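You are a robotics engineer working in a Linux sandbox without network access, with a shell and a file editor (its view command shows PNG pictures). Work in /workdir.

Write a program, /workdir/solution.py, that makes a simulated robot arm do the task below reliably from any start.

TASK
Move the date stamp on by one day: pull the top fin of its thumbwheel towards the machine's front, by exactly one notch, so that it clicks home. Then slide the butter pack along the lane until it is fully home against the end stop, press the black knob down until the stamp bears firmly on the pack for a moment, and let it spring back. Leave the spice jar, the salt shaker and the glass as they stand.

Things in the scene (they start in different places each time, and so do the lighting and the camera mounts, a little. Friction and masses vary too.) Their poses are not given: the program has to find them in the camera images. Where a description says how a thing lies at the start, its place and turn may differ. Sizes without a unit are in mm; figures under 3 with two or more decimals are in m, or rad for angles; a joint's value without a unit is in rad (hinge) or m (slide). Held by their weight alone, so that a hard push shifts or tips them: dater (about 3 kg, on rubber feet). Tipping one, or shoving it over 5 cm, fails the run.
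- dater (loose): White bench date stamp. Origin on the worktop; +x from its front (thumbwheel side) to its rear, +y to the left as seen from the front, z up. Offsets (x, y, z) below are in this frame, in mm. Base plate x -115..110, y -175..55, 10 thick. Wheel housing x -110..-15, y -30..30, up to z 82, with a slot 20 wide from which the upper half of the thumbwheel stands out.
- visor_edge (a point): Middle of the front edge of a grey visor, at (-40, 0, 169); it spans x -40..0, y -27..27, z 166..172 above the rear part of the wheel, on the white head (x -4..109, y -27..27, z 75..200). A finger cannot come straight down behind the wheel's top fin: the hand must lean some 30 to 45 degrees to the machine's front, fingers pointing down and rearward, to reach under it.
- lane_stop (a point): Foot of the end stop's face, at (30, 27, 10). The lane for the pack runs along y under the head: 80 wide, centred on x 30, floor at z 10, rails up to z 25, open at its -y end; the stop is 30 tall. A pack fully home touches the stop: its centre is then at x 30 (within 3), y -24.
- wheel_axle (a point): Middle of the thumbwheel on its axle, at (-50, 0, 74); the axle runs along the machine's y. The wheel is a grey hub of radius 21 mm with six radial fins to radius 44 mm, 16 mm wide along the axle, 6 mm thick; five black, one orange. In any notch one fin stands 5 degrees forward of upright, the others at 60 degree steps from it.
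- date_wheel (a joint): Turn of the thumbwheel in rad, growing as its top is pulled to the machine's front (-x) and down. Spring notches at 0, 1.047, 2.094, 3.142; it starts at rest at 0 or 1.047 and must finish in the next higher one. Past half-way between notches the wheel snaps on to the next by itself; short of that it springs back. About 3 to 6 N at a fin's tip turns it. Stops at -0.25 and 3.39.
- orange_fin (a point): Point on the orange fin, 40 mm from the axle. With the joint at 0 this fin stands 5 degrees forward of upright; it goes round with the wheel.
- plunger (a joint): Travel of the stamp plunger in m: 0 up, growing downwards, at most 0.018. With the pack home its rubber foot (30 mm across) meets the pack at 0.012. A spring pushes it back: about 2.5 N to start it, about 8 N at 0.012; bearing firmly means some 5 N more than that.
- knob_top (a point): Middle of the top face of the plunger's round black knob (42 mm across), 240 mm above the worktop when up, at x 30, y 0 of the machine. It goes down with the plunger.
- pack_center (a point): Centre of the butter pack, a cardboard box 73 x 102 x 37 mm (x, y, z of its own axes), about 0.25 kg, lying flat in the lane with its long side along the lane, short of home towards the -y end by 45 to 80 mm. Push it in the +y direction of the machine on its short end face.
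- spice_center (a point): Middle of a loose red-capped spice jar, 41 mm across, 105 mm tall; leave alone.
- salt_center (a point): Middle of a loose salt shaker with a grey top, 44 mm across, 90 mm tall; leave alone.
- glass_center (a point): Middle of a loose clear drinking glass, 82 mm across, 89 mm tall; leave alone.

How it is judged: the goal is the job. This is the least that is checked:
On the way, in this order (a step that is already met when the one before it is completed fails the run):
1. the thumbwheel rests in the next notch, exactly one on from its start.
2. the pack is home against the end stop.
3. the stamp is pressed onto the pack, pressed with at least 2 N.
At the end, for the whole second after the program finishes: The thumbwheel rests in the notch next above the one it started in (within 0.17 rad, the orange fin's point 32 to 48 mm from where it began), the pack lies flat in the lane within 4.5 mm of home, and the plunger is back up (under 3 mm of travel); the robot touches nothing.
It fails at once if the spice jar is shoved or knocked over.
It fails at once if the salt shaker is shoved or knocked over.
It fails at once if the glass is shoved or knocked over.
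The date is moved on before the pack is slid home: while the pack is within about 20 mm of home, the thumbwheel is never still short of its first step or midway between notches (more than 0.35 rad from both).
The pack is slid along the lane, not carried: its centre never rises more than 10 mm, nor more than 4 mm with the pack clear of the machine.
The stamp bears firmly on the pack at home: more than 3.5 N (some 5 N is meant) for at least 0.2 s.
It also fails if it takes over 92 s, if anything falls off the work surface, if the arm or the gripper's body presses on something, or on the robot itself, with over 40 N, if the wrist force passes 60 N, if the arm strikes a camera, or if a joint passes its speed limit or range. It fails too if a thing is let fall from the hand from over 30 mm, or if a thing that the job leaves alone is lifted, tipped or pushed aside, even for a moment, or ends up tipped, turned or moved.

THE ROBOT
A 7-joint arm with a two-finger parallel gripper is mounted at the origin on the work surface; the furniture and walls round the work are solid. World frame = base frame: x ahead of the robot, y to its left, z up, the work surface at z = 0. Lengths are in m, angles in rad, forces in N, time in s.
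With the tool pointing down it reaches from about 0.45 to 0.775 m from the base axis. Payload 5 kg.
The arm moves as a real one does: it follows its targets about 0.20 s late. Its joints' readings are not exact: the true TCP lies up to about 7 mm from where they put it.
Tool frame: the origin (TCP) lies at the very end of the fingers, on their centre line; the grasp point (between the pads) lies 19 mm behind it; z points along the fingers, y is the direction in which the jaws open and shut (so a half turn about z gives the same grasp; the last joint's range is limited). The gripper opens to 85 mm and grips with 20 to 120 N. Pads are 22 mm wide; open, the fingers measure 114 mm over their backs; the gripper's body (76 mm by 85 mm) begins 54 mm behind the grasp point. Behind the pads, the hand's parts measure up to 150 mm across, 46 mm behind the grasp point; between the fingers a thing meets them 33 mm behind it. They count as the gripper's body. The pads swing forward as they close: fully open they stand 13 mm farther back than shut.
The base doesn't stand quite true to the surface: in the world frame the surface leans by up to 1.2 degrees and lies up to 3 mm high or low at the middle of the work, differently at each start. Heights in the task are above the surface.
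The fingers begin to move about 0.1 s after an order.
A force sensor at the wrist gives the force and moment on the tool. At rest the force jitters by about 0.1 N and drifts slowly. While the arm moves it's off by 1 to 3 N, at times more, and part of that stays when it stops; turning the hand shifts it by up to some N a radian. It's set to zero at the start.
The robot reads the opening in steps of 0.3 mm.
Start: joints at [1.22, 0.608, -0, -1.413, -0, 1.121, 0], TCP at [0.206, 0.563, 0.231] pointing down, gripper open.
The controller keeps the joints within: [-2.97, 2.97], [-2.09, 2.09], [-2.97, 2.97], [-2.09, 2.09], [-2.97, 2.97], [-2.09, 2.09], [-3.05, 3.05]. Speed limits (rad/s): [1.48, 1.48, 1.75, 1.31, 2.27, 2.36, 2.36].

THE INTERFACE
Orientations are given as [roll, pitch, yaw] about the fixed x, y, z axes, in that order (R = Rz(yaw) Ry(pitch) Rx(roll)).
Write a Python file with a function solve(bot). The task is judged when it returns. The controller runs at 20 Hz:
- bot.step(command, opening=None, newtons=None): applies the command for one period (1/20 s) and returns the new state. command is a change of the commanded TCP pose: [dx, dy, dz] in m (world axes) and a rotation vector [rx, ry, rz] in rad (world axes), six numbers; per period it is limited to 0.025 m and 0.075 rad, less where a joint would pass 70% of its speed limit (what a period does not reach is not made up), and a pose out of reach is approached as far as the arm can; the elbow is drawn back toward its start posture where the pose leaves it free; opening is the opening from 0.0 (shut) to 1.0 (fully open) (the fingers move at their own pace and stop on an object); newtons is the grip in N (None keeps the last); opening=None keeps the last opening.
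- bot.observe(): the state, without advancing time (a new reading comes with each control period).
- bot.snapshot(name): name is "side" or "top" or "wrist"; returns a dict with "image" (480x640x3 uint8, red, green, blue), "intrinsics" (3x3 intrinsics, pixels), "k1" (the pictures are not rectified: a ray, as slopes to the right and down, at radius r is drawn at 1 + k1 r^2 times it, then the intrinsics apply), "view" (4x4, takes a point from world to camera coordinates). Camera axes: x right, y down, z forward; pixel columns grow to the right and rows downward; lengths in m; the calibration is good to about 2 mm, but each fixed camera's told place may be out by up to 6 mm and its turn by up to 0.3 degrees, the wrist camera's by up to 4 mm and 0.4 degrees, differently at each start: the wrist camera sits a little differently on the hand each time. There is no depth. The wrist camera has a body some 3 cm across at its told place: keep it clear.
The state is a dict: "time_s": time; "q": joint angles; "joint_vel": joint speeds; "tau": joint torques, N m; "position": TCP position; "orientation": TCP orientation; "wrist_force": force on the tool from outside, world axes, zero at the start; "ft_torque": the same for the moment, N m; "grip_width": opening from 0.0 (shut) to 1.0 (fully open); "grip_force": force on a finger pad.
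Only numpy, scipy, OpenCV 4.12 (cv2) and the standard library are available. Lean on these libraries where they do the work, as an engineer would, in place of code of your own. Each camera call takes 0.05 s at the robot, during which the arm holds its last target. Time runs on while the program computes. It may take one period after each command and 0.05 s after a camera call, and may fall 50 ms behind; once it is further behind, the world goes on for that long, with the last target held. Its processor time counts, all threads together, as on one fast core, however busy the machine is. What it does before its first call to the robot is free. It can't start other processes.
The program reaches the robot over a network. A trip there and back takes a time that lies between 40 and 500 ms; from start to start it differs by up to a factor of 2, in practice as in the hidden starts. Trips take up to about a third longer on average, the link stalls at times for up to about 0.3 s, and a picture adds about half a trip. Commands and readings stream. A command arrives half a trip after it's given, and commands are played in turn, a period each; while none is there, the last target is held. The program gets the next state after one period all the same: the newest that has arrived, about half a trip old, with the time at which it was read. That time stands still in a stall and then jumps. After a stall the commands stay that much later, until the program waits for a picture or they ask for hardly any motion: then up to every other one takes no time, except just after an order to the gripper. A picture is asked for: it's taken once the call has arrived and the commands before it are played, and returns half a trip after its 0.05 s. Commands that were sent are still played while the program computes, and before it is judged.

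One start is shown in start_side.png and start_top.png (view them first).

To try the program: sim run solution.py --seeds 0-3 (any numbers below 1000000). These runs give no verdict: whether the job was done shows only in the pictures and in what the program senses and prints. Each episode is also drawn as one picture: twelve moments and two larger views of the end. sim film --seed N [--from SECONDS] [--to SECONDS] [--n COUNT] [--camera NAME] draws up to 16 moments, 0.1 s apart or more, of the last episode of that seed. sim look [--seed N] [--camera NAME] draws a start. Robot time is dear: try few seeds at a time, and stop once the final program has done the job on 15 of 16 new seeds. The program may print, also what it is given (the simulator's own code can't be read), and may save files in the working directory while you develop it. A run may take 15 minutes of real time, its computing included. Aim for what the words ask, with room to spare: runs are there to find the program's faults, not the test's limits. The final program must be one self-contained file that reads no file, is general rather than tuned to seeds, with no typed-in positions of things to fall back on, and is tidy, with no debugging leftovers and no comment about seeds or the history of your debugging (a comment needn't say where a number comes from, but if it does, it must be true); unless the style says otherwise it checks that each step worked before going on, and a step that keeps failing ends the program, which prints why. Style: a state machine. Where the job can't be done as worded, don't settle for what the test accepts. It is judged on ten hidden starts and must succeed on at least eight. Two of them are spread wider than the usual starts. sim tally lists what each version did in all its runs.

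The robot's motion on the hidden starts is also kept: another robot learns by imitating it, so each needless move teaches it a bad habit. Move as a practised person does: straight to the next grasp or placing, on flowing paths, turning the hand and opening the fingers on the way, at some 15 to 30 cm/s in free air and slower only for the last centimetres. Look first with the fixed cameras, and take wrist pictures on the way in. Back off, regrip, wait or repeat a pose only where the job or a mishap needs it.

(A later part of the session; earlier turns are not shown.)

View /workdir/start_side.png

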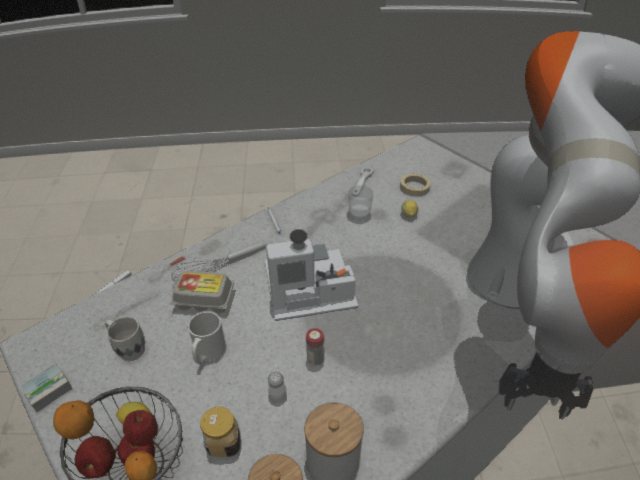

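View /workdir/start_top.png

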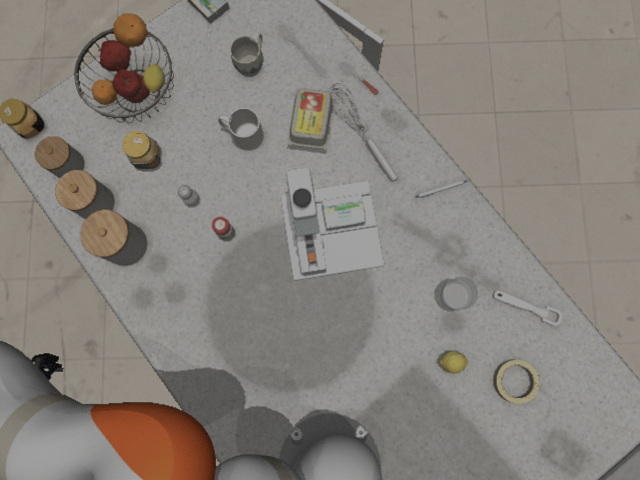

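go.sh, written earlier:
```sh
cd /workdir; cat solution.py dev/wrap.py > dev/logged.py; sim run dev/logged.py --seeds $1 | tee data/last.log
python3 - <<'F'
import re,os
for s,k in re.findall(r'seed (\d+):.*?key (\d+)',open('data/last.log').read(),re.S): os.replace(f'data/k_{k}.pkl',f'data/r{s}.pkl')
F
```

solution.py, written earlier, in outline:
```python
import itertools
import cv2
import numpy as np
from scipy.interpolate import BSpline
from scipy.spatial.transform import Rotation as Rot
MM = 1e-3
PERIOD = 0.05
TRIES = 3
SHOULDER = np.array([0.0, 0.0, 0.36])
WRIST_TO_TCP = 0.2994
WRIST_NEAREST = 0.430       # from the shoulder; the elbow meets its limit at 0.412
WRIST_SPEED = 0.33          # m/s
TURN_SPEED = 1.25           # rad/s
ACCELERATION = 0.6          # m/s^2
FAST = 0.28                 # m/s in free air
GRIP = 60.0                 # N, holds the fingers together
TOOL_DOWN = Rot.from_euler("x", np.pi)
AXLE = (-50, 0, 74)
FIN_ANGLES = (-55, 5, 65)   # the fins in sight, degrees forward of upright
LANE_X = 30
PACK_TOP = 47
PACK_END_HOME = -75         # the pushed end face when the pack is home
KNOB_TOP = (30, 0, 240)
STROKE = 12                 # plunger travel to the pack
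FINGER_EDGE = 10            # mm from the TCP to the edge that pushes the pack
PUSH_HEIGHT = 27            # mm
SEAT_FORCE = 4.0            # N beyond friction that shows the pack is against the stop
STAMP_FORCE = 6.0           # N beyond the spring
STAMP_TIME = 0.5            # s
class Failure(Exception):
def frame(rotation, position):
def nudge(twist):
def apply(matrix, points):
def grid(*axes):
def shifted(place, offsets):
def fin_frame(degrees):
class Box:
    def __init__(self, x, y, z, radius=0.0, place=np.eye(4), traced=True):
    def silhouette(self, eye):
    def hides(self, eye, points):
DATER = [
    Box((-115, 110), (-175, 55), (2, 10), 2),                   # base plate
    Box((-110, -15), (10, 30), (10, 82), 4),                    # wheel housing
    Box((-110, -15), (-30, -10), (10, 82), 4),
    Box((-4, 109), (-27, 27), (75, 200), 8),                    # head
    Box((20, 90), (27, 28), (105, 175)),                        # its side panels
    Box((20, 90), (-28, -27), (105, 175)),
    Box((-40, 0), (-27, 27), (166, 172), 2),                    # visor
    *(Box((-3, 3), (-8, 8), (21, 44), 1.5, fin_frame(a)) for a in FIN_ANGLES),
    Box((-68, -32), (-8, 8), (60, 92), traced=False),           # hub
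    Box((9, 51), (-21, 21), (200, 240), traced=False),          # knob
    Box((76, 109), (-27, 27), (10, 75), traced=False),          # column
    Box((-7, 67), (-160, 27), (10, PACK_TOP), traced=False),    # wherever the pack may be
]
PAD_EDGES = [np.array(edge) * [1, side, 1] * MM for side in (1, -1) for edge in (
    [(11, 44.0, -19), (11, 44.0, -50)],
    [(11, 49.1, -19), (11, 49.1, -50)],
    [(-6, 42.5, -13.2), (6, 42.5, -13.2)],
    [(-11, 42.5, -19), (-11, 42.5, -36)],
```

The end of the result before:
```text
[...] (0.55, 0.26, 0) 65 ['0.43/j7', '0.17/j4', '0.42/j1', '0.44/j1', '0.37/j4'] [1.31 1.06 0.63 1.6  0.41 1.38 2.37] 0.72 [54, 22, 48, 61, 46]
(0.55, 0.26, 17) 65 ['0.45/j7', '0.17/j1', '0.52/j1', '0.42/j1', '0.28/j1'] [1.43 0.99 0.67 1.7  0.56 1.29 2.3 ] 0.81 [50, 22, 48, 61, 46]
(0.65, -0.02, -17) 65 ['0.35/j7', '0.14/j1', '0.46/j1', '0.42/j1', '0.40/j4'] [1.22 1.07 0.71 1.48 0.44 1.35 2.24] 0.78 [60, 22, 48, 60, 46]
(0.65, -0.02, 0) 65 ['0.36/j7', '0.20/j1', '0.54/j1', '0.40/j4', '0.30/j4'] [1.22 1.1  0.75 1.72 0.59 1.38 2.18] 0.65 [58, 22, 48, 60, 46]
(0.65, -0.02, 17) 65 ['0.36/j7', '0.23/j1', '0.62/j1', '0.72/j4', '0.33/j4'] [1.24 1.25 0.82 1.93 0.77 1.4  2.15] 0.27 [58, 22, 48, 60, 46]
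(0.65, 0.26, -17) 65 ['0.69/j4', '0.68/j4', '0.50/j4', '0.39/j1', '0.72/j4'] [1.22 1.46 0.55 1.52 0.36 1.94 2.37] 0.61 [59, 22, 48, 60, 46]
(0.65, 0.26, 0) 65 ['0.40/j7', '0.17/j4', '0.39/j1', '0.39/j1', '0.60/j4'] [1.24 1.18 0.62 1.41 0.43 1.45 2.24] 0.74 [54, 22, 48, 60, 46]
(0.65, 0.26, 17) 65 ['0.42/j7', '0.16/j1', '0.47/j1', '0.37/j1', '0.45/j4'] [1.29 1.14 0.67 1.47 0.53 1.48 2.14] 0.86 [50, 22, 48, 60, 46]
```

```bash
cd /workdir; sh dev/go.sh 0; cat > dev/show.py <<'E'
import sys; sys.path.insert(0,'.')
from solution import *
import pickle
np.set_printoptions(precision=1,suppress=True,linewidth=200,formatter={'float':lambda v:f'{v:6.1f}'})
d=pickle.load(open(f'data/r{sys.argv[1]}.pkl','rb')); a,b,c=map(int,sys.argv[2:5])
for i,(s,cm,P,T) in enumerate(d['log']):
    if a<=i<b and i%c==0:
        I=np.linalg.inv(P); print(i,f"{s['time_s']:.2f}",apply(I,T[:3,3])*1e3,apply(I,s['position'])*1e3,s['wrist_force']@P[:3,:3],round(s['grip_width'],3))
print([(n,k) for n,_,k,_ in d['shots']])
E
python3 dev/show.py 0 55 600 1
```

```text
seed 0: ran (18.92 s, 0.19 s of it while the program computed)
  peaks (forces smoothed over 0.04 s; joint_speed as a share of its limit): {'wrist_N': 33.41, 'joint_speed': 0.46}
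  printed:
    the wheel is one notch on
    the pack is against the stop (-0.2 mm short of where it was expected)
    stamped at 8.8 mm of travel
    done -73.5 ('unclear', 'black')
    key 23677
seed 0 drawn, picture: /workdir/pics/film_16_0.png
1 run
55 3.73 [ -56.2   75.6  176.8] [ -90.2  104.3  196.4] [   1.5   -4.2    2.0] 0.0
56 3.79 [ -55.6   74.6  174.9] [ -82.2   98.1  193.4] [   1.7   -4.8    2.2] 0.0
57 4.24 [ -53.7   79.3  167.3] [ -54.4   80.0  168.2] [   1.0   -4.5    2.2] 0.0
58 4.29 [ -53.5   78.7  166.9] [ -54.1   79.7  167.8] [   0.8   -4.3    1.8] 0.0
59 4.33 [ -52.9   77.0  165.7] [ -54.0   79.6  167.7] [   0.8   -4.3    2.0] 0.0
60 4.38 [ -51.9   74.2  163.7] [ -53.9   79.5  167.5] [   0.8   -4.4    1.9] 0.0
61 4.46 [ -50.5   70.3  160.9] [ -53.8   79.3  167.4] [   0.8   -4.1    2.1] 0.0
62 4.50 [ -48.6   65.2  157.2] [ -53.7   79.2  167.3] [   0.8   -3.9    2.3] 0.0
63 4.56 [ -46.3   59.1  152.7] [ -53.4   78.5  166.7] [   0.9   -3.3    2.2] 0.0
64 4.61 [ -43.9   52.6  147.8] [ -53.0   77.2  165.8] [   0.6   -3.7    2.4] 0.0
65 4.66 [ -41.6   46.5  143.0] [ -52.3   75.6  164.7] [   0.7   -3.7    2.7] 0.0
66 4.70 [ -39.3   40.7  138.3] [ -51.6   73.7  163.2] [   0.3   -3.6    2.9] 0.0
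67 4.76 [ -37.2   35.5  133.9] [ -50.1   69.7  160.3] [   0.4   -3.8    2.7] 0.0
68 4.81 [ -35.3   31.1  129.7] [ -48.4   65.3  157.1] [   0.5   -4.2    2.4] 0.0
69 4.86 [ -33.6   27.5  126.1] [ -46.4   60.2  153.3] [   1.0   -4.3    2.2] 0.0
70 4.90 [ -32.2   24.5  123.0] [ -44.7   55.7  149.9] [   1.2   -4.4    2.4] 0.0
71 4.95 [ -31.0   21.8  120.2] [ -42.6   50.2  145.6] [   1.1   -4.2    2.1] 0.0
72 5.01 [ -29.8   19.5  117.8] [ -40.1   43.9  140.5] [   1.5   -4.9    2.0] 0.0
73 5.06 [ -28.8   17.3  115.6] [ -38.1   39.0  136.3] [   1.0   -5.2    1.5] 0.0
74 5.10 [ -27.9   15.3  113.5] [ -36.6   35.2  133.0] [   0.3   -4.8    1.2] 0.0
75 5.15 [ -27.0   13.4  111.5] [ -34.9   31.2  129.3] [   0.1   -5.3    1.1] 0.0
76 5.18 [ -26.2   11.6  109.7] [ -33.9   28.9  127.1] [   1.1   -5.3    1.5] 0.0
77 5.26 [ -25.4    9.9  107.9] [ -31.9   24.3  122.7] [   1.1   -4.9    2.1] 0.0
78 5.30 [ -24.7    8.5  106.5] [ -30.9   22.1  120.4] [   1.3   -4.5    1.6] 0.0
79 5.35 [ -24.5    8.0  106.0] [ -29.8   19.7  118.0] [   1.0   -4.1    2.5] 0.0
80 5.41 [ -25.2    7.7  106.1] [ -28.6   17.1  115.3] [   0.5   -4.0    1.6] 0.0
81 5.46 [ -27.2    7.0  106.4] [ -27.7   15.0  113.2] [   0.6   -4.8    2.1] 0.0
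82 5.51 [ -30.0    6.1  106.8] [ -26.8   13.1  111.3] [   0.8   -4.8    2.1] 0.0
83 5.56 [ -32.8    5.2  107.2] [ -26.1   11.5  109.6] [   1.2   -4.5    2.2] 0.0
84 5.60 [ -35.6    4.4  107.5] [ -25.7   10.4  108.6] [   1.0   -4.8    1.7] 0.0
85 5.64 [ -38.5    3.6  107.8] [ -25.6    9.4  107.8] [   1.0   -4.5    1.7] 0.0
86 5.70 [ -41.3    3.0  108.0] [ -26.2    8.4  107.2] [   1.3   -4.3    2.0] 0.0
87 5.75 [ -44.2    2.4  108.2] [ -27.5    7.6  107.0] [   1.5   -4.5    2.0] 0.0
88 5.81 [ -47.2    1.9  108.4] [ -29.7    6.6  107.1] [   1.4   -4.1    2.0] 0.0
89 5.86 [ -50.1    1.6  108.5] [ -31.9    5.7  107.2] [   1.2   -4.4    2.0] 0.0
90 5.91 [ -53.1    1.5  108.5] [ -34.3    4.9  107.4] [   1.2   -4.5    2.1] 0.0
91 5.95 [ -56.0    1.4  108.5] [ -36.4    4.4  107.6] [   5.1   -1.7   -0.4] -0.0
92 6.00 [ -59.0    1.2  108.5] [ -39.0    4.1  107.7] [   7.4    0.8   -2.5] -0.0
93 6.06 [ -62.1    1.2  108.5] [ -42.1    3.7  107.8] [  10.0    1.7   -4.7] -0.0
94 6.11 [ -65.3    1.1  108.5] [ -44.8    3.3  107.9] [  11.2   -0.2   -6.6] -0.0
95 6.16 [ -68.7    1.0  108.5] [ -47.7    2.8  108.0] [  11.4   -2.1   -6.5] -0.0
96 6.20 [ -72.4    1.0  108.5] [ -50.2    2.4  108.1] [  11.8   -3.3   -6.1] -0.0
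97 6.22 [ -76.3    1.2  108.9] [ -51.1    2.3  108.1] [  12.1   -4.3   -6.5] -0.0
98 6.27 [ -79.6    2.2  111.6] [ -54.1    2.0  108.2] [  11.8   -4.5   -6.7] -0.0
99 6.36 [ -81.6    3.5  115.1] [ -59.8    1.7  108.3] [   5.9   -1.9    0.4] -0.0
100 6.39 [ -82.9    4.9  119.1] [ -62.1    1.5  108.4] [   3.7   -2.9    1.2] -0.0
101 6.45 [ -83.8    6.6  123.5] [ -66.2    1.2  108.5] [   0.8   -4.3    1.7] -0.0
102 6.50 [ -84.4    8.4  128.4] [ -69.8    1.2  108.8] [   0.1   -4.7    1.0] 0.0
103 6.55 [ -84.9   10.4  133.8] [ -73.2    1.6  109.7] [  -0.1   -5.1    0.9] 0.0
104 6.60 [ -85.0   12.5  139.7] [ -76.2    2.2  111.5] [   0.2   -4.8    1.0] 0.0
105 6.66 [ -84.6   13.8  145.2] [ -78.9    3.3  114.6] [   1.0   -4.2    1.2] 0.0
106 6.71 [ -83.9   14.6  150.4] [ -80.7    4.6  117.9] [   0.9   -4.4    1.5] 0.0
107 6.76 [ -82.8   14.9  155.2] [ -82.1    6.0  121.7] [   0.3   -4.7    1.5] 0.0
108 6.79 [ -81.6   14.9  159.7] [ -82.9    7.1  124.6] [   0.5   -4.8    1.1] 0.0
109 6.86 [ -80.3   14.6  164.1] [ -83.8    9.4  131.0] [   0.8   -4.2    1.9] 0.0
110 6.91 [ -78.8   14.2  168.4] [ -84.1   11.0  136.0] [   0.0   -3.6    1.8] 0.0
111 6.96 [ -77.2   13.5  172.5] [ -84.0   12.3  141.1] [   0.4   -4.1    1.7] 0.0
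112 6.99 [ -75.5   12.8  176.6] [ -83.8   13.0  144.4] [   1.1   -3.9    1.8] 0.0
113 7.03 [ -73.7   11.9  180.6] [ -83.3   13.6  148.5] [   1.4   -4.6    1.7] 0.0
114 7.11 [ -71.9   10.9  184.5] [ -82.0   14.0  155.5] [   0.4   -3.6    1.9] 0.0
115 7.16 [ -70.0    9.9  188.3] [ -80.8   14.0  160.1] [   0.9   -3.3    2.6] 0.0
116 7.18 [ -68.1    8.7  192.1] [ -80.2   13.9  162.3] [   0.3   -3.9    1.9] 0.0
117 7.26 [ -66.1    7.5  195.9] [ -78.1   13.4  168.6] [   0.4   -4.1    1.1] 0.0
118 7.31 [ -64.1    6.2  199.5] [ -76.6   12.7  172.7] [   0.9   -4.3    1.4] 0.0
119 7.33 [ -62.2    5.0  202.9] [ -75.8   12.4  174.7] [   0.9   -4.7    1.1] 0.0
120 7.40 [ -60.6    3.9  205.7] [ -73.6   11.3  180.0] [   0.5   -4.5    1.9] 0.0
121 7.45 [ -59.1    2.9  208.2] [ -71.8   10.3  183.8] [   0.3   -4.1    1.2] 0.0
122 7.51 [ -57.9    2.0  210.3] [ -69.7    9.1  188.3] [   0.2   -4.6    0.8] 0.0
123 7.56 [ -56.9    1.3  212.0] [ -67.9    8.0  192.0] [   0.9   -4.8    0.7] 0.0
124 7.60 [ -56.1    0.8  213.3] [ -66.3    7.0  194.9] [   0.6   -5.2    0.6] 0.0
125 7.63 [ -55.6    0.4  214.1] [ -65.1    6.2  197.2] [   0.5   -5.5    0.8] 0.0
126 7.71 [ -55.3    0.2  214.5] [ -62.5    4.6  202.0] [   0.4   -5.2    0.7] 0.0
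127 8.06 [ -51.6    0.5  216.0] [ -52.2    0.7  214.9] [   0.6   -5.4   -0.1] 0.0
128 8.12 [ -50.9   -0.9  215.8] [ -51.9    0.6  215.4] [   0.3   -5.3    0.1] 0.0
129 8.17 [ -50.1   -2.3  215.6] [ -51.8    0.5  215.6] [   0.3   -5.3    0.1] 0.0
130 8.22 [ -49.0   -4.6  215.2] [ -51.7    0.5  215.8] [   0.5   -5.3    0.1] 0.0
131 8.28 [ -47.0   -8.3  214.5] [ -51.6    0.4  215.9] [   0.4   -4.7   -0.1] 0.0
132 8.32 [ -44.5  -13.1  213.6] [ -51.4    0.1  215.9] [   0.3   -5.4    0.1] 0.0
133 8.37 [ -41.4  -19.0  212.5] [ -51.1   -0.5  215.8] [   0.1   -5.1   -0.1] 0.0
134 8.40 [ -37.8  -26.0  211.1] [ -50.8   -1.1  215.7] [   0.1   -4.7    0.3] 0.0
135 8.47 [ -33.6  -34.1  209.4] [ -49.4   -3.6  215.3] [  -0.2   -4.4    0.4] 0.0
136 8.53 [ -28.8  -43.3  207.2] [ -48.0   -6.2  214.8] [  -0.3   -3.9   -0.1] 0.0
137 8.56 [ -23.6  -53.3  204.7] [ -46.9   -8.4  214.4] [   0.0   -4.2    0.3] 0.0
138 8.62 [ -18.4  -63.3  201.9] [ -43.9  -14.1  213.3] [   0.1   -4.8   -0.2] 0.0
139 8.68 [ -13.2  -73.3  198.8] [ -41.0  -19.6  212.2] [   0.1   -4.3   -0.3] 0.0
140 8.71 [  -8.1  -83.1  195.4] [ -38.7  -23.9  211.3] [   0.1   -4.7    0.9] 0.0
141 8.73 [  -3.1  -92.8  191.6] [ -36.9  -27.4  210.5] [   0.6   -3.7    0.7] 0.0
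142 8.82 [   1.9 -102.4  187.5] [ -29.0  -42.2  207.0] [   0.0   -4.2   -1.0] 0.0
143 8.87 [   6.7 -111.7  182.8] [ -25.1  -49.7  205.0] [  -0.3   -4.8   -0.7] 0.0
144 8.92 [  11.4 -120.8  177.5] [ -20.2  -58.9  202.4] [  -0.1   -4.9    0.7] 0.0
145 8.97 [  15.9 -129.4  171.4] [ -14.4  -70.0  198.9] [   0.5   -5.9    0.9] 0.0
146 9.03 [  20.2 -137.6  164.4] [  -9.4  -79.6  195.6] [   0.5   -5.3    0.9] 0.0
147 9.07 [  24.0 -144.9  156.1] [  -5.3  -87.5  192.5] [   0.2   -6.2   -0.0] 0.0
148 9.10 [  27.1 -151.0  146.4] [  -2.1  -93.6  190.0] [   0.0   -5.5    0.0] 0.0
149 9.15 [  29.2 -154.9  135.7] [   2.6 -102.6  185.8] [   0.9   -5.1    0.4] 0.0
150 9.19 [  30.0 -156.5  124.7] [   6.4 -110.0  181.9] [   0.8   -6.0    0.1] 0.0
151 9.27 [  30.0 -156.5  114.0] [  13.2 -122.8  173.5] [   1.4   -5.5    0.4] 0.0
152 9.32 [  30.0 -156.5  103.8] [  17.3 -130.8  166.8] [   1.0   -6.1   -0.5] 0.0
153 9.35 [  30.0 -156.5   94.0] [  19.8 -135.7  161.9] [   1.3   -6.2    0.0] 0.0
154 9.42 [  30.0 -156.5   84.8] [  24.1 -143.8  151.0] [   1.2   -6.6    0.7] 0.0
155 9.45 [  30.0 -156.5   76.0] [  25.7 -147.0  145.0] [   1.3   -6.4    0.5] 0.0
156 9.53 [  30.0 -156.5   67.8] [  28.1 -151.8  130.5] [   0.9   -5.9   -0.7] 0.0
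157 9.57 [  30.0 -156.5   60.0] [  29.0 -153.6  120.5] [   1.2   -5.8   -0.8] 0.0
158 9.60 [  30.0 -156.5   52.8] [  29.3 -154.2  115.6] [   1.8   -6.0    0.4] 0.0
159 9.64 [  30.0 -156.5   46.1] [  29.7 -155.0  107.4] [   1.9   -6.1   -0.3] 0.0
160 9.72 [  30.0 -156.5   40.2] [  30.1 -155.9   91.7] [   0.2   -5.3   -1.4] 0.0
161 9.77 [  30.0 -156.1   35.1] [  30.1 -156.1   84.2] [   0.1   -4.9   -0.7] 0.0
162 9.81 [  30.0 -154.9   30.9] [  30.2 -156.2   77.1] [   0.3   -5.4   -0.9] 0.0
163 9.88 [  30.0 -152.6   27.9] [  30.2 -156.4   66.3] [   0.1   -4.9   -0.9] 0.0
164 9.93 [  30.0 -149.3   27.0] [  30.2 -156.5   58.8] [   0.5   -4.8   -1.5] 0.0
165 9.97 [  30.0 -145.9   27.0] [  30.2 -156.4   51.9] [  -0.5   -5.0   -1.2] 0.0
166 10.01 [  30.0 -142.4   27.0] [  30.1 -156.3   47.7] [  -0.1   -4.9   -1.7] 0.0
167 10.07 [  30.0 -139.0   27.0] [  30.1 -155.6   40.3] [   0.2   -5.1   -1.3] 0.0
168 10.12 [  30.0 -135.6   27.0] [  30.1 -154.6   36.6] [   1.0   -5.6   -2.0] 0.0
169 10.18 [  30.0 -132.1   27.0] [  30.0 -152.4   32.7] [   0.3   -5.3   -1.4] 0.0
170 10.22 [  30.0 -128.7   27.0] [  30.0 -150.0   30.6] [  -0.2   -5.2   -1.0] 0.0
171 10.28 [  30.0 -125.2   27.0] [  30.0 -147.2   29.2] [   0.2   -5.8   -0.9] 0.0
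172 10.32 [  30.0 -121.8   27.0] [  30.0 -144.7   28.5] [   0.4   -5.7   -0.9] 0.0
173 10.35 [  30.0 -118.3   27.0] [  30.0 -142.6   28.1] [   0.9   -6.6   -0.8] 0.0
174 10.41 [  30.0 -114.9   27.0] [  30.1 -138.8   27.6] [  -0.0   -6.2    0.5] 0.0
175 10.47 [  30.0 -111.4   27.0] [  30.1 -134.9   27.3] [   0.8   -5.7    0.3] 0.0
176 10.53 [  30.0 -108.0   27.0] [  30.1 -131.0   27.2] [   0.4   -6.3    0.5] 0.0
177 10.57 [  30.0 -104.6   27.0] [  30.1 -127.6   27.1] [   0.3   -6.4    0.8] 0.0
178 10.62 [  30.0 -101.1   27.0] [  30.1 -124.7   27.1] [   0.7   -6.5    0.5] 0.0
179 10.65 [  30.0  -97.7   27.0] [  30.1 -122.4   27.1] [   0.8   -6.4    0.9] 0.0
180 10.70 [  30.0  -94.2   27.0] [  30.1 -119.0   27.0] [   1.0   -6.2    0.9] 0.0
181 10.78 [  30.0  -90.9   27.0] [  30.1 -113.8   27.0] [   0.1   -6.5    0.6] 0.0
182 10.82 [  30.0  -88.9   27.0] [  30.1 -110.9   27.0] [   0.3   -6.7    0.4] 0.0
183 10.87 [  30.0  -88.0   27.0] [  30.1 -107.5   27.0] [   0.2   -6.5    0.4] 0.0
184 10.93 [  30.0  -88.0   27.0] [  30.1 -103.5   27.0] [   0.6   -6.5    0.1] 0.0
185 10.97 [  30.0  -88.0   27.0] [  30.1 -100.1   27.0] [   0.6   -6.4    0.5] 0.0
186 11.03 [  30.0  -88.0   27.0] [  30.1  -96.8   27.0] [   0.6   -5.9    0.6] 0.0
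187 11.07 [  30.0  -88.0   27.0] [  30.1  -94.0   27.0] [   0.3   -5.5   -0.1] 0.0
188 11.12 [  30.0  -88.0   27.0] [  30.0  -91.9   27.0] [   0.3   -5.7    0.2] 0.0
189 11.18 [  30.0  -88.0   27.0] [  30.0  -90.5   27.0] [  -0.0   -5.8   -0.0] 0.0
190 11.22 [  30.0  -88.0   27.0] [  30.0  -89.7   27.0] [  -0.0   -5.6   -0.3] 0.0
191 11.27 [  30.0  -88.0   27.0] [  30.0  -89.1   27.0] [   0.3   -6.0    0.3] 0.0
192 11.32 [  30.0  -88.0   27.0] [  30.0  -88.7   27.0] [   0.1   -6.2    0.0] 0.0
193 11.35 [  30.0  -87.7   27.0] [  30.0  -88.5   27.0] [   0.3   -6.0    0.1] 0.0
194 11.40 [  30.0  -87.5   27.0] [  30.0  -88.3   27.0] [   0.2   -6.2    0.4] 0.0
195 11.47 [  30.0  -87.2   27.0] [  30.0  -88.2   27.0] [   0.4   -6.1   -0.2] 0.0
196 11.53 [  30.0  -87.0   27.0] [  30.0  -88.1   27.0] [   0.3   -6.2    0.0] 0.0
197 11.57 [  30.0  -86.7   27.0] [  30.0  -88.1   27.0] [   0.3   -6.2    0.1] 0.0
198 11.61 [  30.0  -86.6   27.0] [  30.0  -88.0   27.0] [   0.2   -6.3    0.0] 0.0
199 11.68 [  30.0  -86.6   27.0] [  30.0  -87.8   27.0] [   0.3   -6.5    0.1] 0.0
200 11.72 [  30.0  -86.5   27.0] [  30.0  -87.6   27.0] [   0.3   -6.2    0.1] 0.0
201 11.77 [  30.0  -86.3   27.0] [  30.0  -87.5   27.0] [   0.4   -6.3   -0.1] 0.0
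202 11.82 [  30.0  -86.1   27.0] [  30.0  -87.2   27.0] [   0.5   -6.2   -0.3] 0.0
203 11.87 [  30.0  -86.0   27.0] [  30.0  -87.1   27.0] [   0.2   -6.3    0.1] 0.0
204 11.93 [  30.0  -85.7   27.0] [  30.0  -86.9   27.0] [   0.3   -6.2   -0.0] 0.0
205 11.97 [  30.0  -85.6   27.0] [  30.0  -86.8   27.0] [   0.4   -5.9   -0.2] 0.0
206 12.01 [  30.0  -85.4   27.0] [  30.0  -86.7   27.0] [   0.6   -6.3   -0.4] 0.0
207 12.06 [  30.0  -85.3   27.0] [  30.0  -86.5   27.0] [   0.6   -5.9   -0.2] 0.0
208 12.12 [  30.0  -85.2   27.0] [  30.0  -86.3   27.0] [   0.7   -6.0   -0.3] 0.0
209 12.17 [  30.0  -85.0   27.0] [  30.0  -86.1   27.0] [   0.4   -6.1   -0.3] 0.0
210 12.22 [  30.0  -84.8   27.0] [  30.0  -86.0   27.0] [   0.3   -5.9   -0.3] 0.0
211 12.28 [  30.0  -84.6   27.0] [  30.0  -85.8   27.0] [   0.5   -6.1   -0.4] 0.0
212 12.32 [  30.0  -84.5   27.0] [  30.0  -85.6   27.0] [   0.3   -5.9   -0.3] 0.0
213 12.38 [  30.0  -84.3   27.0] [  30.0  -85.5   27.0] [   0.3   -5.8   -0.6] 0.0
214 12.42 [  30.0  -84.1   27.0] [  30.0  -85.3   27.0] [   0.2   -5.9   -0.6] 0.0
215 12.47 [  30.0  -84.0   27.0] [  30.0  -85.2   27.0] [   0.3   -6.3   -0.1] 0.0
216 12.53 [  30.0  -83.8   27.0] [  30.1  -85.1   27.0] [   0.8   -7.7   -0.2] 0.0
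217 12.57 [  30.0  -83.7   27.0] [  30.1  -85.0   27.0] [   1.1   -8.4   -0.1] -0.0
218 12.61 [  30.0  -83.6   27.0] [  30.1  -84.9   27.0] [   1.4   -9.5    0.1] -0.0
219 12.65 [  30.0  -83.5   27.0] [  30.2  -84.8   27.0] [   1.5  -10.5    0.3] -0.0
220 12.70 [  30.0  -83.4   27.0] [  30.2  -84.8   27.0] [   1.4  -11.9    0.5] -0.0
221 12.75 [  30.0  -83.3   27.0] [  30.2  -84.7   27.0] [   1.0  -13.4    1.1] -0.0
222 12.82 [  30.0  -84.0   27.3] [  30.2  -84.6   27.0] [   0.9  -15.1    1.6] -0.0
223 12.88 [  30.0  -85.9   28.4] [  30.2  -84.6   27.0] [   0.5  -16.2    2.0] -0.0
224 12.91 [  30.0  -88.5   31.1] [  30.2  -84.6   27.0] [   0.6  -17.1    2.1] -0.0
225 12.97 [  30.0  -90.9   35.7] [  30.2  -84.5   26.9] [   0.4  -18.1    2.5] -0.0
226 13.02 [  30.0  -92.7   41.4] [  30.2  -84.5   27.0] [   0.8  -17.4    1.8] -0.0
227 13.07 [  30.0  -94.0   47.9] [  30.2  -84.8   27.2] [   1.6  -11.7   -3.0] -0.0
228 13.12 [  30.0  -94.8   55.2] [  30.1  -85.1   27.7] [   0.9   -5.9   -2.6] 0.0
229 13.17 [  30.0  -95.2   63.4] [  29.9  -86.0   29.0] [   0.2   -4.3   -1.2] 0.0
230 13.22 [  30.0  -95.3   72.5] [  29.9  -87.9   31.9] [   0.3   -5.2   -1.7] 0.0
231 13.28 [  30.0  -95.2   82.8] [  29.9  -89.6   35.6] [   0.1   -5.0   -2.4] 0.0
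232 13.32 [  30.0  -95.0   93.8] [  30.0  -91.2   40.3] [   0.7   -5.6   -1.7] 0.0
233 13.38 [  30.0  -94.7  105.6] [  30.0  -92.4   46.0] [   0.5   -4.8   -1.9] 0.0
234 13.43 [  30.0  -94.2  118.1] [  30.1  -93.4   52.6] [   0.5   -4.7   -1.0] 0.0
235 13.46 [  30.0  -93.7  131.0] [  30.1  -93.9   57.6] [   0.3   -5.0   -0.9] 0.0
236 13.53 [  30.0  -93.1  144.2] [  30.2  -94.5   68.8] [   0.1   -5.1   -1.8] 0.0
237 13.57 [  30.0  -92.4  157.8] [  30.2  -94.7   78.3] [   0.6   -5.6   -2.0] 0.0
238 13.62 [  30.0  -91.7  171.6] [  30.3  -94.7   88.6] [  -0.2   -5.6   -2.1] 0.0
239 13.65 [  30.0  -91.0  185.4] [  30.4  -94.6   94.0] [  -0.1   -5.5   -1.7] 0.0
240 13.69 [  30.0  -90.2  199.4] [  30.4  -94.4  103.5] [   0.5   -4.9   -1.2] 0.0
241 13.76 [  30.0  -89.1  213.3] [  30.5  -93.9  119.5] [   0.5   -5.6   -1.0] 0.0
242 13.81 [  30.0  -87.4  227.1] [  30.6  -93.3  132.1] [  -0.2   -6.1   -0.7] 0.0
243 13.88 [  30.0  -84.9  240.7] [  30.6  -92.5  149.5] [  -0.2   -5.3   -1.1] 0.0
244 13.92 [  30.0  -81.2  253.7] [  30.6  -91.9  160.6] [  -0.1   -6.2   -1.0] 0.0
245 13.97 [  30.0  -76.0  265.6] [  30.6  -91.2  174.1] [  -0.4   -5.6    0.5] 0.0
246 14.01 [  30.0  -68.9  275.7] [  30.7  -90.4  185.5] [   0.1   -5.7    0.3] 0.0
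247 14.07 [  30.0  -59.3  282.7] [  30.7  -88.8  203.7] [   0.7   -5.0    0.8] 0.0
248 14.11 [  30.0  -47.9  285.2] [  30.7  -87.7  212.8] [   0.5   -5.5    0.6] 0.0
249 14.18 [  30.0  -37.0  284.3] [  30.7  -84.4  230.6] [  -0.0   -5.4    0.5] 0.0
250 14.21 [  30.0  -27.0  282.5] [  30.7  -82.2  239.2] [   1.0   -5.9    0.8] 0.0
251 14.26 [  30.0  -17.9  280.1] [  30.8  -77.7  251.2] [   0.6   -6.7    0.3] 0.0
252 14.31 [  30.0  -10.1  277.0] [  30.8  -71.6  261.6] [   0.2   -5.9    2.2] 0.0
253 14.35 [  30.0   -4.0  272.8] [  30.8  -65.4  268.5] [   0.6   -5.8    2.2] 0.0
254 14.43 [  30.0   -0.5  267.4] [  30.8  -52.2  276.3] [   0.1   -5.3    1.4] 0.0
255 14.47 [  30.0    0.0  262.1] [  30.7  -42.8  278.6] [   0.5   -4.9    1.6] 0.0
256 14.53 [  30.0    0.0  257.6] [  30.6  -33.7  279.1] [   0.5   -4.4    1.7] 0.0
257 14.57 [  30.0    0.0  253.7] [  30.5  -25.1  278.2] [   0.5   -4.6    1.4] 0.0
258 14.61 [  30.0    0.0  250.2] [  30.5  -19.9  276.9] [   0.7   -4.4    1.4] 0.0
259 14.65 [  30.0    0.0  247.2] [  30.4  -14.3  274.6] [   0.2   -4.0    1.0] 0.0
260 14.68 [  30.0    0.0  244.5] [  30.3  -10.7  272.2] [   0.3   -3.6    0.7] 0.0
261 14.76 [  30.0    0.0  242.1] [  30.2   -5.3  266.2] [   0.4   -4.3    0.3] 0.0
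262 14.82 [  30.0    0.0  239.9] [  30.1   -3.0  261.3] [   0.1   -4.5    0.3] 0.0
263 14.87 [  30.0    0.0  237.9] [  30.1   -1.9  257.4] [   0.1   -5.1   -0.6] 0.0
264 14.93 [  30.0    0.0  236.1] [  30.1   -1.1  253.3] [   0.7   -5.4   -0.5] 0.0
265 14.97 [  30.0    0.0  234.3] [  30.0   -0.6  250.0] [   0.2   -4.8   -0.2] 0.0
266 15.03 [  30.0    0.0  232.7] [  30.0   -0.4  247.1] [   0.2   -5.4   -0.2] 0.0
267 15.04 [  30.0    0.0  232.0] [  30.0   -0.3  246.2] [   0.0   -5.3   -0.1] 0.0
268 15.08 [  30.0    0.0  232.0] [  30.0   -0.2  244.0] [  -0.0   -4.8    0.1] 0.0
269 15.18 [  30.0    0.0  232.0] [  30.0   -0.1  239.9] [  -0.4   -6.2    4.4] 0.0
270 15.22 [  30.0    0.0  232.0] [  30.0   -0.1  238.2] [  -0.2   -6.5    4.8] 0.0
271 15.26 [  30.0    0.0  232.0] [  30.1   -0.1  236.7] [  -0.6   -6.8    5.3] 0.0
272 15.31 [  30.0    0.0  232.0] [  30.1   -0.1  235.2] [  -0.7   -6.8    5.8] 0.0
273 15.37 [  30.0    0.0  232.0] [  30.1   -0.1  234.0] [  -0.6   -6.8    6.3] 0.0
274 15.42 [  30.0    0.0  232.0] [  30.1   -0.1  233.3] [  -1.0   -7.1    7.0] 0.0
275 15.47 [  30.0    0.0  232.0] [  30.1   -0.1  232.9] [  -0.7   -7.0    7.0] 0.0
276 15.53 [  30.0    0.0  231.8] [  30.1   -0.1  232.6] [  -1.1   -7.0    7.1] 0.0
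277 15.57 [  30.0    0.0  231.6] [  30.1   -0.1  232.5] [  -1.0   -7.1    7.7] 0.0
278 15.62 [  30.0    0.0  231.3] [  30.1   -0.1  232.4] [  -0.8   -6.7    7.3] 0.0
279 15.68 [  30.0    0.0  231.1] [  30.1   -0.1  232.3] [  -0.7   -6.9    7.6] 0.0
280 15.72 [  30.0    0.0  230.9] [  30.1   -0.1  232.3] [  -1.0   -7.0    7.6] 0.0
281 15.78 [  30.0    0.0  230.8] [  30.1   -0.1  232.2] [  -1.1   -6.9    7.3] 0.0
282 15.82 [  30.0    0.0  230.8] [  30.1   -0.1  232.1] [  -1.0   -7.0    7.8] 0.0
283 15.86 [  30.0    0.0  230.7] [  30.1   -0.1  232.0] [  -1.0   -6.9    7.5] 0.0
284 15.93 [  30.0    0.0  230.6] [  30.1   -0.1  231.7] [  -1.1   -6.8    7.5] 0.0
285 15.95 [  30.0    0.0  230.5] [  30.1   -0.1  231.6] [  -1.0   -6.6    7.8] 0.0
286 16.02 [  30.0    0.0  230.2] [  30.1   -0.0  231.5] [  -1.7   -7.3   12.7] 0.0
287 16.07 [  30.0    0.0  230.1] [  30.1   -0.0  231.4] [  -2.4   -7.3   14.8] 0.0
288 16.11 [  30.0    0.0  230.0] [  30.1   -0.0  231.4] [  -2.6   -7.5   15.8] 0.0
289 16.18 [  30.0    0.0  229.9] [  30.2   -0.0  231.4] [  -3.1   -7.6   19.0] 0.0
290 16.23 [  30.0    0.0  229.9] [  30.2    0.0  231.3] [  -3.4   -7.7   21.5] 0.0
291 16.27 [  30.0    0.0  229.9] [  30.2    0.0  231.3] [  -3.9   -8.2   24.1] 0.0
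292 16.32 [  30.0    0.0  229.9] [  30.2    0.0  231.3] [  -4.6   -8.0   26.6] 0.0
293 16.38 [  30.0    0.0  229.9] [  30.3    0.0  231.2] [  -5.0   -8.5   29.0] 0.0
294 16.40 [  30.0    0.0  229.9] [  30.3    0.1  231.2] [  -5.2   -8.5   29.9] 0.0
295 16.40 [  30.0    0.0  229.9] [  30.3    0.1  231.2] [  -5.2   -8.5   29.9] 0.0
296 16.52 [  30.0    0.0  229.9] [  30.3    0.1  231.2] [  -5.6   -8.4   32.2] 0.0
297 16.57 [  30.0    0.0  229.9] [  30.3    0.1  231.2] [  -5.6   -8.6   32.3] 0.0
298 16.62 [  30.0    0.0  229.9] [  30.3    0.1  231.2] [  -5.6   -8.6   32.6] 0.0
299 16.67 [  30.0    0.0  229.9] [  30.3    0.1  231.2] [  -5.6   -8.7   32.7] 0.0
300 16.73 [  30.0    0.0  230.6] [  30.3    0.1  231.2] [  -5.6   -8.6   32.6] 0.0
301 16.77 [  30.0    0.0  232.7] [  30.3    0.1  231.2] [  -5.7   -8.9   32.8] 0.0
302 16.82 [  30.0    0.0  236.2] [  30.3    0.1  231.2] [  -5.6   -8.7   32.9] 0.0
303 16.87 [  30.0    0.0  240.6] [  30.3    0.1  231.2] [  -5.7   -8.6   32.7] 0.0
304 16.91 [  30.0    0.0  245.5] [  30.3    0.1  231.2] [  -5.3   -8.6   31.0] 0.0
305 16.95 [  30.0    0.0  251.1] [  30.3    0.0  231.3] [  -4.5   -8.4   23.6] 0.0
306 17.02 [  30.0    0.0  257.5] [  30.1   -0.1  232.0] [  -1.2   -7.3    6.6] 0.0
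307 17.07 [  30.0    0.0  263.8] [  30.0   -0.1  233.4] [  -0.5   -7.3    5.8] 0.0
308 17.12 [  30.0    0.0  268.7] [  30.0   -0.1  236.4] [  -0.6   -6.8    5.1] 0.0
309 17.17 [  30.0    0.0  272.2] [  30.0   -0.1  239.3] [  -0.4   -6.8    3.5] 0.0
310 17.23 [  30.0    0.0  274.3] [  30.0   -0.1  244.2] [   0.9   -5.5   -0.8] 0.0
[('top', 0), ('side', 0), ('wrist', 0), ('wrist', 57), ('wrist', 127), ('wrist', 311)]
```

View /workdir/pics/film_16_0.png

```bash
cd /workdir; cat > dev/shots.py <<'E'
import sys; sys.path.insert(0,'.')
from solution import *
import pickle
np.set_printoptions(precision=1,suppress=True,linewidth=200)
rows=[]
for seed in sys.argv[1:]:
    d=pickle.load(open(f'data/r{seed}.pkl','rb')); ims=[]
    for j,(n,sh,k,P) in enumerate(d['shots'][3:]):
        v=View(sh,d['mount'],HAND_IN_PICTURE); T,m=refit_dater(v,P,9 if j else 21)
        print(seed,k,round(m,2),T[:3,3]*1e3,Rot.from_matrix(T[:3,:3]).as_euler('xyz',degrees=True),'knob',apply(T,[.03,0,.24])*1e3,fin_colours(v,T))
        im=cv2.resize(sh['image'][...,::-1],None,fx=1.25,fy=1.25,interpolation=cv2.INTER_CUBIC)
        for p in v.project(apply(T,dater_outline(v,T,.003)[:,:3])): cv2.circle(im,tuple((((p+.5)*1.25-.5)*16).astype(int).tolist()),14,(0,0,255),-1,cv2.LINE_AA,4)
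        ims.append(im)
    rows.append(np.hstack((ims+[im*0]*3)[:3]))
cv2.imwrite('pics/m.png',np.vstack(rows))
E
python3 dev/shots.py 0
```

View /workdir/pics/m.png

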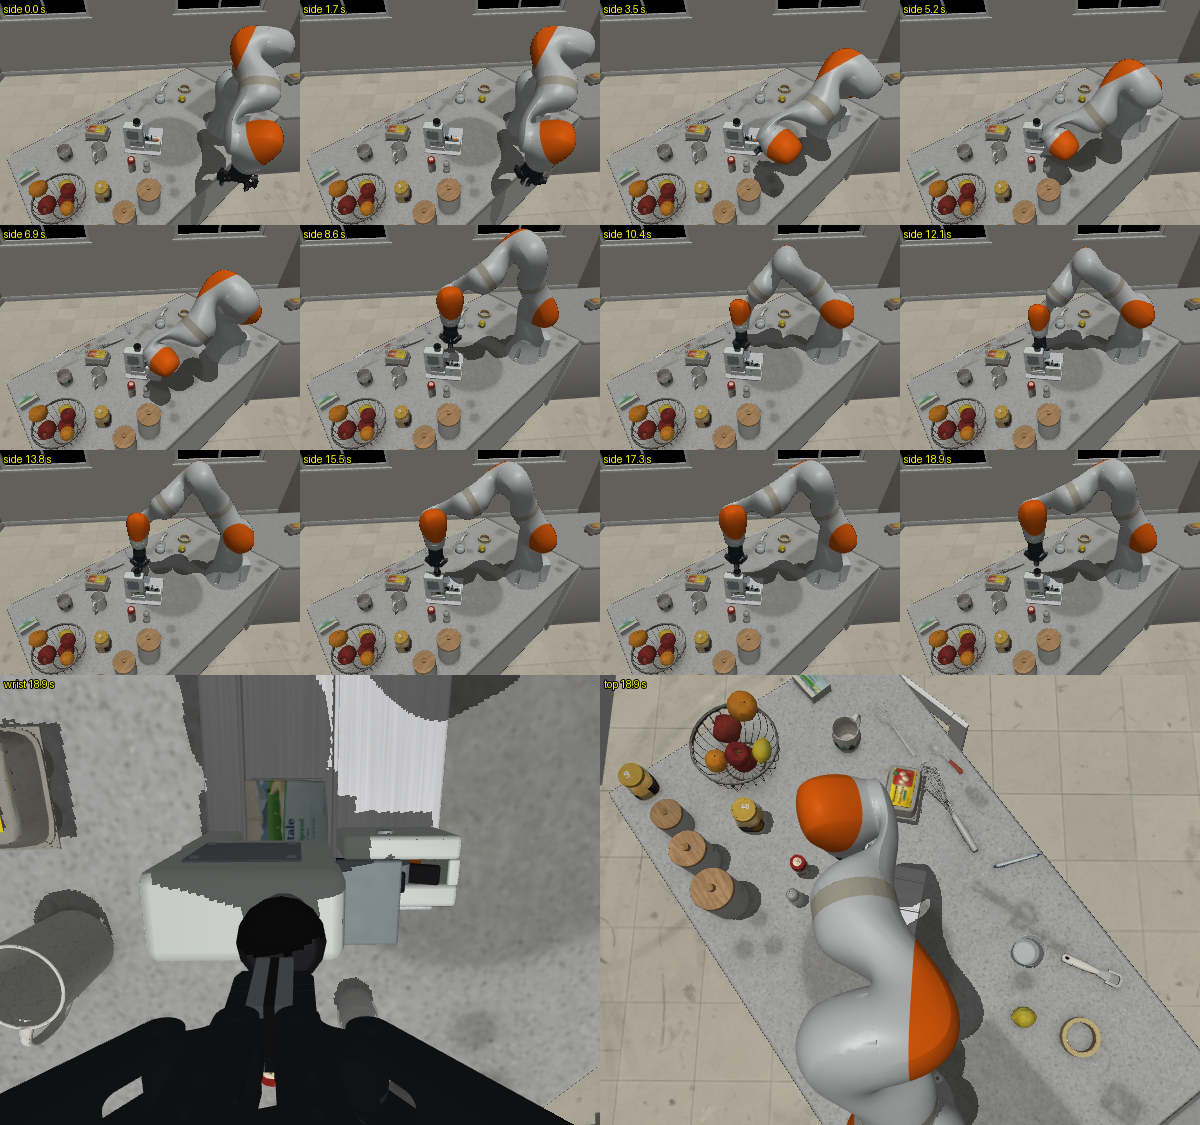

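```text
0 57 0.69 [568.8 139.    5.8] [  1.   -0.5 -11.6] knob [595.2 129.4 246.1] ('black', 'orange')
0 127 0.76 [563.9 138.3   4.4] [  0.6  -0.2 -11.5] knob [591.9 129.9 244.5] ('black', 'black')
0 311 0.8 [564.1 138.4   4.3] [  0.4  -0.3 -11.5] knob [591.9 131.1 244.5] ('unclear', 'black')
```

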